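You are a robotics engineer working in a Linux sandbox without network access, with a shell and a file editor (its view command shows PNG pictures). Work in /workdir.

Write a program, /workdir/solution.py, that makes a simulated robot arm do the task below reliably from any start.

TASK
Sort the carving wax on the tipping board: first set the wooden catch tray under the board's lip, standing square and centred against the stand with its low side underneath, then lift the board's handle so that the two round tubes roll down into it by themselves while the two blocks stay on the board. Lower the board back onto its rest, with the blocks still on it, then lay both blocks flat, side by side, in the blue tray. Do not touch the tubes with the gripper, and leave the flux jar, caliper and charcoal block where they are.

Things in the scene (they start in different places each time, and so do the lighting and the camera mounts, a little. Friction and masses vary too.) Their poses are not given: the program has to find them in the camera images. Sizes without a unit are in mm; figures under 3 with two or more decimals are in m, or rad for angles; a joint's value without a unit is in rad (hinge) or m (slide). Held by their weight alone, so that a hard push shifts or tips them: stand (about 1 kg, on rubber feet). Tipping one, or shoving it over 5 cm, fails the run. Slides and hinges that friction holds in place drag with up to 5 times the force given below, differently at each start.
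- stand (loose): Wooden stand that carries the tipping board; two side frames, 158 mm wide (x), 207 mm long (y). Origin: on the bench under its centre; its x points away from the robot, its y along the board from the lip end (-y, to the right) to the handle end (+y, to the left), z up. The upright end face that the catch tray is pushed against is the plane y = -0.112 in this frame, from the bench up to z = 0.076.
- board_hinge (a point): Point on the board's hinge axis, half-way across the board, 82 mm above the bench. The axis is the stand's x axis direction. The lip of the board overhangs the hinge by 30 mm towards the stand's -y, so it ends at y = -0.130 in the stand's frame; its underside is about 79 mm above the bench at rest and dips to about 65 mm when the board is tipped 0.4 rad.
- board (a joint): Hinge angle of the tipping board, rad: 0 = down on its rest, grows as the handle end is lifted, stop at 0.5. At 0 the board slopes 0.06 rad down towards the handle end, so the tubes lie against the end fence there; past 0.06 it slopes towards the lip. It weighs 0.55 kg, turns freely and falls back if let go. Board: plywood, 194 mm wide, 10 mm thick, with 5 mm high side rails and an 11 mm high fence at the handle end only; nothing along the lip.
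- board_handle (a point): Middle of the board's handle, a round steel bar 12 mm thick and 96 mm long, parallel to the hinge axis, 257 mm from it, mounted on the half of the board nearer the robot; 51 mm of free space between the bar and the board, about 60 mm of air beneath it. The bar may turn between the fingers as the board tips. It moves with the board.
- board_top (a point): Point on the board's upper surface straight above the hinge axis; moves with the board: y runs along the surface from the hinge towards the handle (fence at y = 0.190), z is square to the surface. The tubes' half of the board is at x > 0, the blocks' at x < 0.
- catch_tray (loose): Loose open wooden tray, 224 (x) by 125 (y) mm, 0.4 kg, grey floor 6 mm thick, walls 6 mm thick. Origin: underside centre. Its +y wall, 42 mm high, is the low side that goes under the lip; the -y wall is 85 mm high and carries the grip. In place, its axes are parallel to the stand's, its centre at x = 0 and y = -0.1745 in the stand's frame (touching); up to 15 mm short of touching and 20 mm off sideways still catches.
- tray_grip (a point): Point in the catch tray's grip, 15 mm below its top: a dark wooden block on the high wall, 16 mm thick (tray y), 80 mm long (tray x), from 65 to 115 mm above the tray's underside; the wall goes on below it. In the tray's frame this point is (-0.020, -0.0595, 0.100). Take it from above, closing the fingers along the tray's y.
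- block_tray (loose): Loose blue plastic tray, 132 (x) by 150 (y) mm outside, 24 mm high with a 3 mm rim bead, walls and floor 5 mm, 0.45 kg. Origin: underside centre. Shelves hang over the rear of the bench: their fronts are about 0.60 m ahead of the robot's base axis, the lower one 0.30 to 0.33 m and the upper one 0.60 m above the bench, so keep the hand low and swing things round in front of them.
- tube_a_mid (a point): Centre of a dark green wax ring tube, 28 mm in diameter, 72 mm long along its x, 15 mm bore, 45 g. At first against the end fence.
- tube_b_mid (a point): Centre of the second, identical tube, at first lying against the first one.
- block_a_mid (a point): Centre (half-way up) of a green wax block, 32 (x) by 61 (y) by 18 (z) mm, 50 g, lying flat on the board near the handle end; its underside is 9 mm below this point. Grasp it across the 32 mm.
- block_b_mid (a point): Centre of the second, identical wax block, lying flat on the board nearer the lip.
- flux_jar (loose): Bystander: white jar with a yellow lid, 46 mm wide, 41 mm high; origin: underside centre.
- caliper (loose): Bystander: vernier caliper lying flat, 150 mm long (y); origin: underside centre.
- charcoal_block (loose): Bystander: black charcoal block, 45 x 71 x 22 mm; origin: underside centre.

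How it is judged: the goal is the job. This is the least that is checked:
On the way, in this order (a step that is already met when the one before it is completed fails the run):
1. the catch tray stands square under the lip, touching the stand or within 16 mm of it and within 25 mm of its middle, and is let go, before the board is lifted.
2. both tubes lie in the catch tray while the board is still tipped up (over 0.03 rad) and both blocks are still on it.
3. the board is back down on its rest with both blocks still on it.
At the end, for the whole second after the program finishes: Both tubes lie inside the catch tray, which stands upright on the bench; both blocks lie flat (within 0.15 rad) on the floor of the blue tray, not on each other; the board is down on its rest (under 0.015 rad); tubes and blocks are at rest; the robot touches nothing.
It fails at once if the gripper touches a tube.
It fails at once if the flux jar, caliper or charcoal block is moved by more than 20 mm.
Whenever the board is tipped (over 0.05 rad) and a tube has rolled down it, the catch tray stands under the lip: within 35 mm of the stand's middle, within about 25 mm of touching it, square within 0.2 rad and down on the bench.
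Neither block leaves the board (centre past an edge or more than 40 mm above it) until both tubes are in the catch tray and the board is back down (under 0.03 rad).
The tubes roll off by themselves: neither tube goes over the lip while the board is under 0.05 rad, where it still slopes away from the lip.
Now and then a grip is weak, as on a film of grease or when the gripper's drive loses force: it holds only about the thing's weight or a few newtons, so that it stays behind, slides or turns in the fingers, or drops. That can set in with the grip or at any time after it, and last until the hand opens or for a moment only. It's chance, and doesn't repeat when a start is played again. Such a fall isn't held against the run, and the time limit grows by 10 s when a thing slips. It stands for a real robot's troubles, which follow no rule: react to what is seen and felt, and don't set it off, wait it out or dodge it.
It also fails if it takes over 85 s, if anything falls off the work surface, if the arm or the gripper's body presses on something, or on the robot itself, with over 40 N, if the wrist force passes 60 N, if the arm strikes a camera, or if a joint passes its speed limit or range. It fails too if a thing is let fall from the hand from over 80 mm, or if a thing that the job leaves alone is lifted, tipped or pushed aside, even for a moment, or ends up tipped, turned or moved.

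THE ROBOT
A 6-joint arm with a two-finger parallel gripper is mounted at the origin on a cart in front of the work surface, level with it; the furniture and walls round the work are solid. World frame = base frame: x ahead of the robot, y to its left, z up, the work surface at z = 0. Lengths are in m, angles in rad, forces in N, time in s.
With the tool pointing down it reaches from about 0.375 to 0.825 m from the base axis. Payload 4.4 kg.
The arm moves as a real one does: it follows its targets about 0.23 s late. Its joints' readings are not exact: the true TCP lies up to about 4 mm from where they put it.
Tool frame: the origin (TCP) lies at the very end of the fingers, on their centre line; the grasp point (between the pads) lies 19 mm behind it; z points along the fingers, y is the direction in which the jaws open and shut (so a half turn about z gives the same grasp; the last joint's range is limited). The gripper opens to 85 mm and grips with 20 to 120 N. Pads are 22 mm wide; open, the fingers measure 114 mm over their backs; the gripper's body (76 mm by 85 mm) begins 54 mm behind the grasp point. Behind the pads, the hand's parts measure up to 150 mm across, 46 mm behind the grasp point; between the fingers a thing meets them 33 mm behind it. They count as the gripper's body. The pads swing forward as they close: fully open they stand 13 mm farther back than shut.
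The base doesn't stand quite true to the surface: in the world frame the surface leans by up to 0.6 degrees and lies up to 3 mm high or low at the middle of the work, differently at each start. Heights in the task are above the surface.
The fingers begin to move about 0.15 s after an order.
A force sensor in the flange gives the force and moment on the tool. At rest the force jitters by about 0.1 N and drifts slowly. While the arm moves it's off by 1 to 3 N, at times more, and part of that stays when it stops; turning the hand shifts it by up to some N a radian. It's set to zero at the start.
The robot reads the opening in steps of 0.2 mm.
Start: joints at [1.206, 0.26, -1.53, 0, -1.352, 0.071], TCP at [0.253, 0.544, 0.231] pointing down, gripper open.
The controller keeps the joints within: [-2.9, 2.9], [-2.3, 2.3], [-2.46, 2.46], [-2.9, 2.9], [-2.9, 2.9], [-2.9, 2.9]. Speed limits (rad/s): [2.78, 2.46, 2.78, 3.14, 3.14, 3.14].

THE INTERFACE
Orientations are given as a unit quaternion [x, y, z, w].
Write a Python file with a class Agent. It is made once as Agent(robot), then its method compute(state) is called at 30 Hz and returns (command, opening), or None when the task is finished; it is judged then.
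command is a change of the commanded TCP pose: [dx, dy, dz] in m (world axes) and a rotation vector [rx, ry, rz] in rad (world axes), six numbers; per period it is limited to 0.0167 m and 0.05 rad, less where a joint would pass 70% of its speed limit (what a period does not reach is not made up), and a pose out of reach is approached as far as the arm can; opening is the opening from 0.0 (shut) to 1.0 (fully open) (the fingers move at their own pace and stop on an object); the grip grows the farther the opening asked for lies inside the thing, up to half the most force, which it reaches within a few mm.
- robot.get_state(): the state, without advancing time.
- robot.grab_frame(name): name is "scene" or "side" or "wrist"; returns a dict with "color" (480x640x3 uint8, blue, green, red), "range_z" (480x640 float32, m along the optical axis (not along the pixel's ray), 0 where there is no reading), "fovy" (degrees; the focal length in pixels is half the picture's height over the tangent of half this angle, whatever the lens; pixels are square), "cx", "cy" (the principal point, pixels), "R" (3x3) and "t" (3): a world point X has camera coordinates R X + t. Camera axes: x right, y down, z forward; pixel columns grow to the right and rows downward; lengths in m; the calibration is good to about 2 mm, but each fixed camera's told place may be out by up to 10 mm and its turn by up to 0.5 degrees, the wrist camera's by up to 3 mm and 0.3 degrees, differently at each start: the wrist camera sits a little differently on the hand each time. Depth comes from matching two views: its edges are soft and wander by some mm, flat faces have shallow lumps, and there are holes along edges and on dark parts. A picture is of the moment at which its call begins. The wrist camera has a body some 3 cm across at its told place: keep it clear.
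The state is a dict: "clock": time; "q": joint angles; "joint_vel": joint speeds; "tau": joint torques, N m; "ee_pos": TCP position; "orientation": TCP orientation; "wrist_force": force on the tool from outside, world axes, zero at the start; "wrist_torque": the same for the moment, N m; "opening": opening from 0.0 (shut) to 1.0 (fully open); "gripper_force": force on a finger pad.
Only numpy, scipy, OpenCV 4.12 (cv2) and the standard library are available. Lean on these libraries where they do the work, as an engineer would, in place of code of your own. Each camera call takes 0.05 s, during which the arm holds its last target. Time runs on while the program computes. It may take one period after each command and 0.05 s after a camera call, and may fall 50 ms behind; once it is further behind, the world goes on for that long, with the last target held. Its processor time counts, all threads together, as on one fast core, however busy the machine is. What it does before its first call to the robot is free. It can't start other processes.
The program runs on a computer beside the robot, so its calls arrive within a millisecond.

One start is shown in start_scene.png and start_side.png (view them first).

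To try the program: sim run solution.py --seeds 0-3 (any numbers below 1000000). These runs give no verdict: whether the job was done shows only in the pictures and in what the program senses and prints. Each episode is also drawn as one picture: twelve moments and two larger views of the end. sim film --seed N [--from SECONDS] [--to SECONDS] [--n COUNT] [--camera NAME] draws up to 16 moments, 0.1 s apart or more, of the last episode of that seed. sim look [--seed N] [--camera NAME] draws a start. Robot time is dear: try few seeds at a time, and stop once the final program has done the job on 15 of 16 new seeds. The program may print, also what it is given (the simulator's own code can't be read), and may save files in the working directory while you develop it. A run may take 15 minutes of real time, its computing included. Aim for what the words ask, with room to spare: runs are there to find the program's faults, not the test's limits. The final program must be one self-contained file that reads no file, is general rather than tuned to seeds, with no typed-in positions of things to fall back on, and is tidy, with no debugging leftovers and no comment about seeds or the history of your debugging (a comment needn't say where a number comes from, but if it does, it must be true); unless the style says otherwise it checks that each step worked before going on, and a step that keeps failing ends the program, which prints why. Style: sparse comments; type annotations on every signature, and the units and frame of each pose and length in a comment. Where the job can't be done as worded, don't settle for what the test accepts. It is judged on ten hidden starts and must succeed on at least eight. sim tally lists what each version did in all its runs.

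View /workdir/start_scene.png

View /workdir/start_side.png

```bash
cd /workdir; ls -la; sim --help; sim run --help; sim film --help; sim look --help; nproc; python3 -V
```

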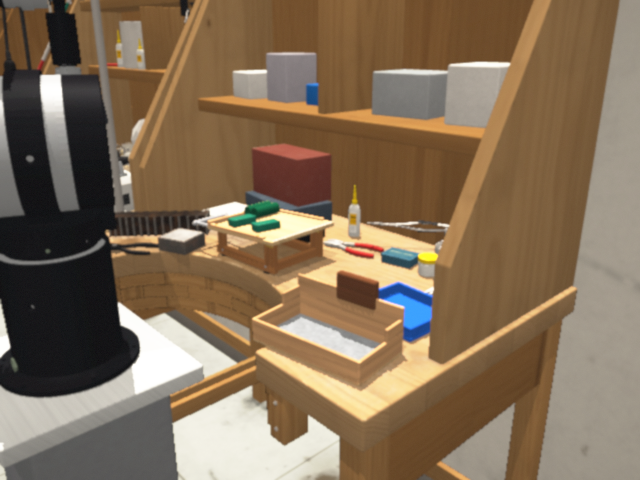

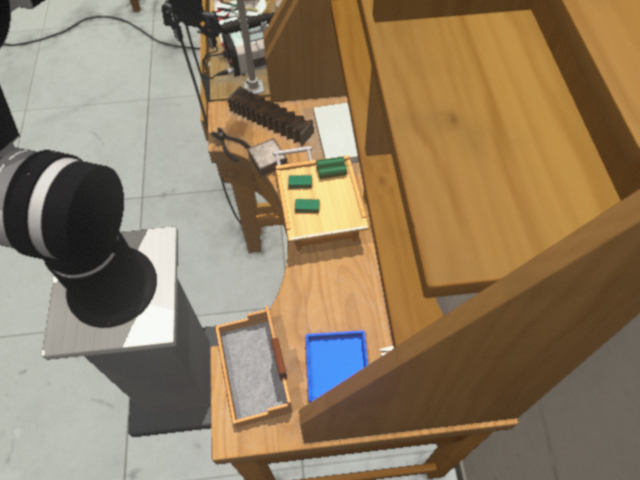

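```text
total 796
drwxr-xr-x  3 agent agent   4096 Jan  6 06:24 .
drwxr-xr-x 23 root  root    4096 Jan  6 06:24 ..
drwxr-xr-x  2 agent agent   4096 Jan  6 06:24 pics
-rw-r--r--  1 agent agent 383236 Jan  1  1970 start_scene.png
-rw-r--r--  1 agent agent 414472 Jan  1  1970 start_side.png
usage: sim [-h] {run,look,film,tally} ...

positional arguments:
  {run,look,film,tally}

options:
  -h, --help            show this help message and exit
usage: sim run [-h] [--seeds SEEDS] [--film] program

positional arguments:
  program

options:
  -h, --help     show this help message and exit
  --seeds SEEDS
  --film
usage: sim film [-h] [--seed SEED] [--from START] [--to STOP] [--n N]
                [--camera CAMERA]

options:
  -h, --help       show this help message and exit
  --seed SEED
  --from START
  --to STOP
  --n N
  --camera CAMERA
usage: sim look [-h] [--seed SEED] [--camera CAMERA]

options:
  -h, --help       show this help message and exit
  --seed SEED
  --camera CAMERA
4
Python 3.13.15
```

```bash
cd /workdir; for s in 1 2 3 4; do sim look --seed $s; done; sim look --seed 1 --camera wrist; ls pics; sim tally; python3 -c "import matplotlib; print('mpl')"; python3 -c "import scipy,cv2,numpy; print(scipy.__version__,numpy.__version__)"
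```

```text
picture: /workdir/pics/look_1.png
picture: /workdir/pics/look_2.png
picture: /workdir/pics/look_3.png
picture: /workdir/pics/look_4.png
picture: /workdir/pics/look_5.png
look_1.png
look_2.png
look_3.png
look_4.png
look_5.png
no runs yet
1.16.1 2.3.5
Traceback (most recent call last):
  File "<string>", line 1, in <module>
    import matplotlib; print('mpl')
    ^^^^^^^^^^^^^^^^^
ModuleNotFoundError: No module named 'matplotlib'
```

View /workdir/pics/look_1.png

View /workdir/pics/look_2.png

View /workdir/pics/look_5.png

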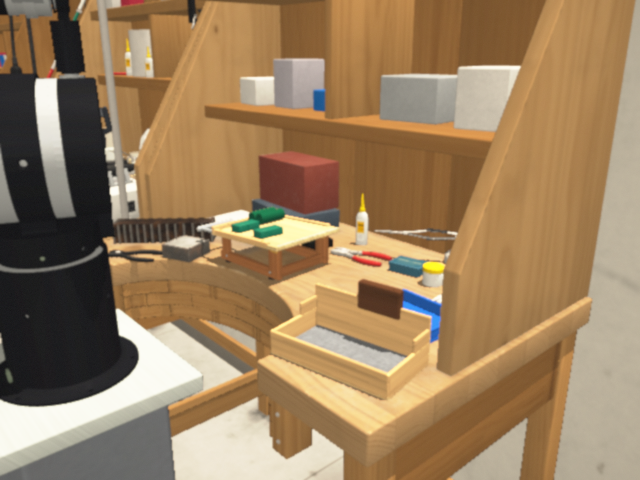

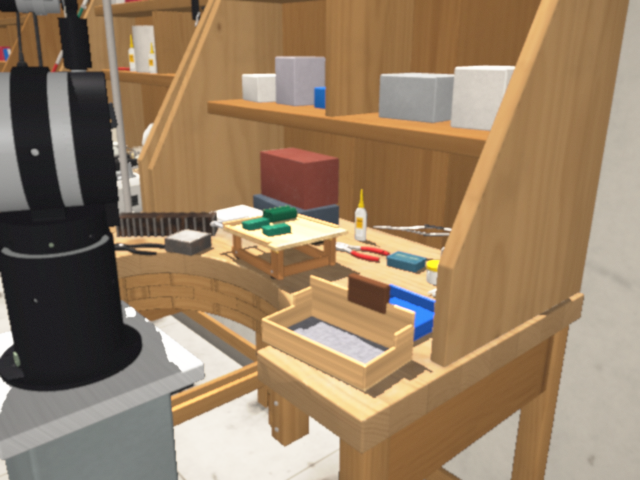

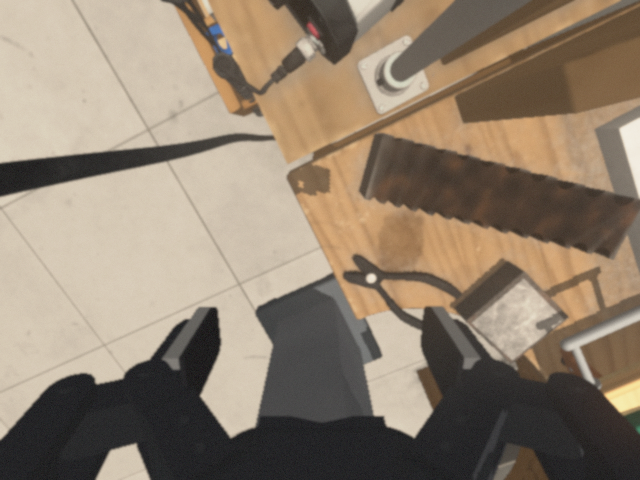

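```bash
cd /workdir; mkdir -p d; cat > probe.py <<'E'
import numpy as np, pickle, os, glob
class Agent:
    def __init__(s, robot):
        s.r=robot
    def compute(s, st):
        n=len(glob.glob('d/p0_*.pkl'))
        d={k:s.r.grab_frame(k) for k in ('scene','side','wrist')}
        d['st']=st
        pickle.dump(d,open(f'd/p0_{n}.pkl','wb'))
        if n==0:
            print(st)
            for k in ('scene','side','wrist'): print(k,{a:b for a,b in d[k].items() if a not in('color','range_z')}, -d[k]['R'].T@d[k]['t'])
        return None
E
time sim run probe.py --seeds 0-7; ls d
```

```text
seed 0: ran (1.45 s)
  peaks (forces smoothed over 0.04 s; joint_speed as a share of its limit): {'wrist_N': 0.02, 'joint_speed': 0.0}
  printed:
    {'clock': 0.0, 'q': array([ 1.20619925e+00,  2.60509832e-01, -1.53044559e+00,  7.70943410e-05,
           -1.35169936e+00,  7.12970911e-02]), 'joint_vel': array([ 2.68393267e-04, -2.80701847e-04, -2.24620249e-04, -1.98908620e-04,
           -1.26180368e-03,  9.98597190e-05]), 'tau': array([-3.21280175e-02, -5.68686925e+01,  3.59768454e+01, -1.30983191e+00,
           -1.25539141e-02,  2.56505664e-03]), 'ee_pos': array([0.25315399, 0.54362245, 0.23072069]), 'orientation': array([ 8.43251238e-01,  5.37519364e-01, -4.48806114e-04,  2.86390278e-04]), 'wrist_force': array([0., 0., 0.]), 'wrist_torque': array([-5.91533104e-05, -8.32305976e-04,  5.03470541e-04]), 'gripper_force': 0.0, 'opening': 0.999718969555035}
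    scene {'fovy': 45.72591351382375, 'cx': 317.83090299318025, 'cy': 241.8646073874908, 'R': array([[ 0.74913917, -0.66133539, -0.03776238],
           [-0.22941652, -0.20555179, -0.95137612],
           [ 0.62141657,  0.72137643, -0.30570817]]), 't': array([-0.38644543,  0.20455295,  0.92494101])} [-0.23834443 -0.88075446  0.46277571]
    side {'fovy': 46.14876713973064, 'cx': 322.8658119442591, 'cy': 243.84789362288265, 'R': array([[ 0.99106537, -0.13215308, -0.01802783],
           [-0.12195116, -0.84311254, -0.52372622],
           [ 0.05401255,  0.52124543, -0.85169586]]), 't': array([-0.50813024,  0.10973689,  1.35395795])} [ 0.44384211 -0.68037484  1.20147199]
    wrist {'fovy': 69.56321434161438, 'cx': 318.9858753219084, 'cy': 241.29906417891888, 'R': array([[ 9.06276755e-01, -4.22684766e-01, -1.76681228e-04],
           [-4.03373102e-01, -8.64995445e-01,  2.98451034e-01],
           [-1.26303534e-01, -2.70407966e-01, -9.54424931e-01]]), 't': array([0.00302603, 0.53340115, 0.55806959])} [0.28290342 0.61357509 0.37344194]
seed 1: ran (1.45 s)
  peaks (forces smoothed over 0.04 s; joint_speed as a share of its limit): {'wrist_N': 0.03, 'joint_speed': 0.0}
  printed:
    {'clock': 0.0, 'q': array([ 1.20620545e+00,  2.60506095e-01, -1.53044892e+00,  7.70354880e-05,
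           -1.35170066e+00,  7.13005413e-02]), 'joint_vel': array([-0.00010904,  0.00013765, -0.00020957, -0.00013727,  0.00057497,
            0.00085919]), 'tau': array([-4.96633598e-01, -7.24189062e+01,  3.60760828e+01, -1.32876871e+00,
            2.34262401e-02,  6.11152672e-03]), 'ee_pos': array([0.25315005, 0.54362248, 0.23072126]), 'orientation': array([ 8.43250495e-01,  5.37520528e-01, -4.49145894e-04,  2.86681529e-04]), 'wrist_force': array([0., 0., 0.]), 'wrist_torque': array([0.0096469 , 0.0064309 , 0.00363506]), 'gripper_force': 0.0, 'opening': 0.999718969555035}
    scene {'fovy': 45.72591351382375, 'cx': 317.83090299318025, 'cy': 241.8646073874908, 'R': array([[ 0.75214448, -0.65892425, -0.00987496],
           [-0.21549258, -0.2317628 , -0.94860369],
           [ 0.62276932,  0.71561501, -0.3163124 ]]), 't': array([-0.39799086,  0.20049397,  0.89793799])} [-0.21665664 -0.85835668  0.47028809]
    side {'fovy': 46.14876713973064, 'cx': 322.8658119442591, 'cy': 243.84789362288265, 'R': array([[ 0.9947627 , -0.10095944, -0.01594862],
           [-0.09561882, -0.8640715 , -0.49420388],
           [ 0.0361138 ,  0.49314058, -0.86919973]]), 't': array([-0.51693566,  0.07392353,  1.37914848])} [ 0.4714905  -0.6684284   1.22704436]
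    wrist {'fovy': 69.56321434161438, 'cx': 318.9858753219084, 'cy': 241.29906417891888, 'R': array([[ 9.06278801e-01, -4.22680379e-01, -1.78134251e-04],
           [-4.03368717e-01, -8.64997997e-01,  2.98449567e-01],
           [-1.26302862e-01, -2.70406662e-01, -9.54425390e-01]]), 't': array([0.00302624, 0.53340025, 0.55807061])} [0.28290028 0.61357529 0.37344423]
seed 2: ran (1.45 s)
  peaks (forces smoothed over 0.04 s; joint_speed as a share of its limit): {'wrist_N': 0.04, 'joint_speed': 0.0}
  printed:
    {'clock': 0.0, 'q': array([ 1.20620114e+00,  2.60512184e-01, -1.53044623e+00,  7.68423715e-05,
           -1.35169995e+00,  7.13018094e-02]), 'joint_vel': array([-0.00021033, -0.00026965,  0.00070235,  0.00033169, -0.0003109 ,
           -0.00036163]), 'tau': array([ 8.04040617e-02, -5.70120933e+01,  3.59541457e+01, -1.30486028e+00,
           -1.57131201e-02, -4.72711597e-03]), 'ee_pos': array([0.25315276, 0.54362216, 0.23071898]), 'orientation': array([ 8.43251980e-01,  5.37518197e-01, -4.50168116e-04,  2.87556951e-04]), 'wrist_force': array([0., 0., 0.]), 'wrist_torque': array([-0.00014809,  0.00140148,  0.00105685]), 'gripper_force': 0.0, 'opening': 0.999718969555035}
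    scene {'fovy': 45.72591351382375, 'cx': 317.83090299318025, 'cy': 241.8646073874908, 'R': array([[ 0.7543239 , -0.65650079, -0.00147366],
           [-0.20441966, -0.23274527, -0.95081136],
           [ 0.62386542,  0.71752098, -0.30976699]]), 't': array([-0.39108277,  0.18414997,  0.92622318])} [-0.24519166 -0.87847067  0.46142892]
    side {'fovy': 46.14876713973064, 'cx': 322.8658119442591, 'cy': 243.84789362288265, 'R': array([[ 0.99297297, -0.1182451 , -0.00477236],
           [-0.10219808, -0.83648823, -0.53837069],
           [ 0.05966768,  0.53507527, -0.84269462]]), 't': array([-0.53671551,  0.13361002,  1.36139476])} [ 0.46536742 -0.68014944  1.21661037]
    wrist {'fovy': 69.56321434161438, 'cx': 318.9858753219084, 'cy': 241.29906417891888, 'R': array([[ 9.06276295e-01, -4.22685754e-01, -1.76363403e-04],
           [-4.03374087e-01, -8.64994870e-01,  2.98451370e-01],
           [-1.26303696e-01, -2.70408262e-01, -9.54424826e-01]]), 't': array([0.00302327, 0.53340111, 0.55807016])} [0.28290659 0.6135739  0.37344225]
seed 3: ran (1.45 s)
  peaks (forces smoothed over 0.04 s; joint_speed as a share of its limit): {'wrist_N': 0.03, 'joint_speed': 0.0}
  printed:
    {'clock': 0.0, 'q': array([ 1.20619452e+00,  2.60511371e-01, -1.53044787e+00,  7.50940521e-05,
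           -1.35169726e+00,  7.12999563e-02]), 'joint_vel': array([-0.00039955,  0.00036245,  0.00023437,  0.00031154, -0.00034202,
           -0.00056322]), 'tau': array([ 5.73091768e-01, -5.69630424e+01,  3.59619100e+01, -1.26826790e+00,
           -1.24158779e-02, -9.24796393e-04]), 'ee_pos': array([0.25315705, 0.54362055, 0.23071875]), 'orientation': array([ 8.43253161e-01,  5.37516346e-01, -4.48916369e-04,  2.87687343e-04]), 'wrist_force': array([0., 0., 0.]), 'wrist_torque': array([-0.00759447,  0.0011895 ,  0.00578945]), 'gripper_force': 0.0, 'opening': 0.999718969555035}
    scene {'fovy': 45.72591351382375, 'cx': 317.83090299318025, 'cy': 241.8646073874908, 'R': array([[ 0.76899044, -0.63843163,  0.03253843],
           [-0.17069691, -0.25412358, -0.95198937],
           [ 0.61604891,  0.72651652, -0.30439692]]), 't': array([-0.38349291,  0.17925624,  0.91495112])} [-0.23815377 -0.86400787  0.46163659]
    side {'fovy': 46.14876713973064, 'cx': 322.8658119442591, 'cy': 243.84789362288265, 'R': array([[ 0.9939208 , -0.10685338,  0.02652921],
           [-0.0773964 , -0.84949358, -0.52189123],
           [ 0.07830223,  0.51666528, -0.85259941]]), 't': array([-0.53289086,  0.09292997,  1.35071073])} [ 0.43108009 -0.67586311  1.21425168]
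    wrist {'fovy': 69.56321434161438, 'cx': 318.9858753219084, 'cy': 241.29906417891888, 'R': array([[ 9.06274357e-01, -4.22689909e-01, -1.74881713e-04],
           [-4.03378480e-01, -8.64992889e-01,  2.98451174e-01],
           [-1.26303571e-01, -2.70408102e-01, -9.54424888e-01]]), 't': array([0.0030238 , 0.5334011 , 0.55806955])} [0.28290831 0.61357282 0.37344182]
seed 4: ran (1.45 s)
  peaks (forces smoothed over 0.04 s; joint_speed as a share of its limit): {'wrist_N': 0.03, 'joint_speed': 0.0}
seed 5: ran (1.45 s)
  peaks (forces smoothed over 0.04 s; joint_speed as a share of its limit): {'wrist_N': 0.04, 'joint_speed': 0.0}
seed 6: ran (1.45 s)
  peaks (forces smoothed over 0.04 s; joint_speed as a share of its limit): {'wrist_N': 0.02, 'joint_speed': 0.0}
seed 7: ran (1.45 s)
  peaks (forces smoothed over 0.04 s; joint_speed as a share of its limit): {'wrist_N': 0.04, 'joint_speed': 0.0}
8 run
p0_0.pkl
p0_1.pkl

real	0m15.155s
user	0m0.034s
sys	0m0.003s
```

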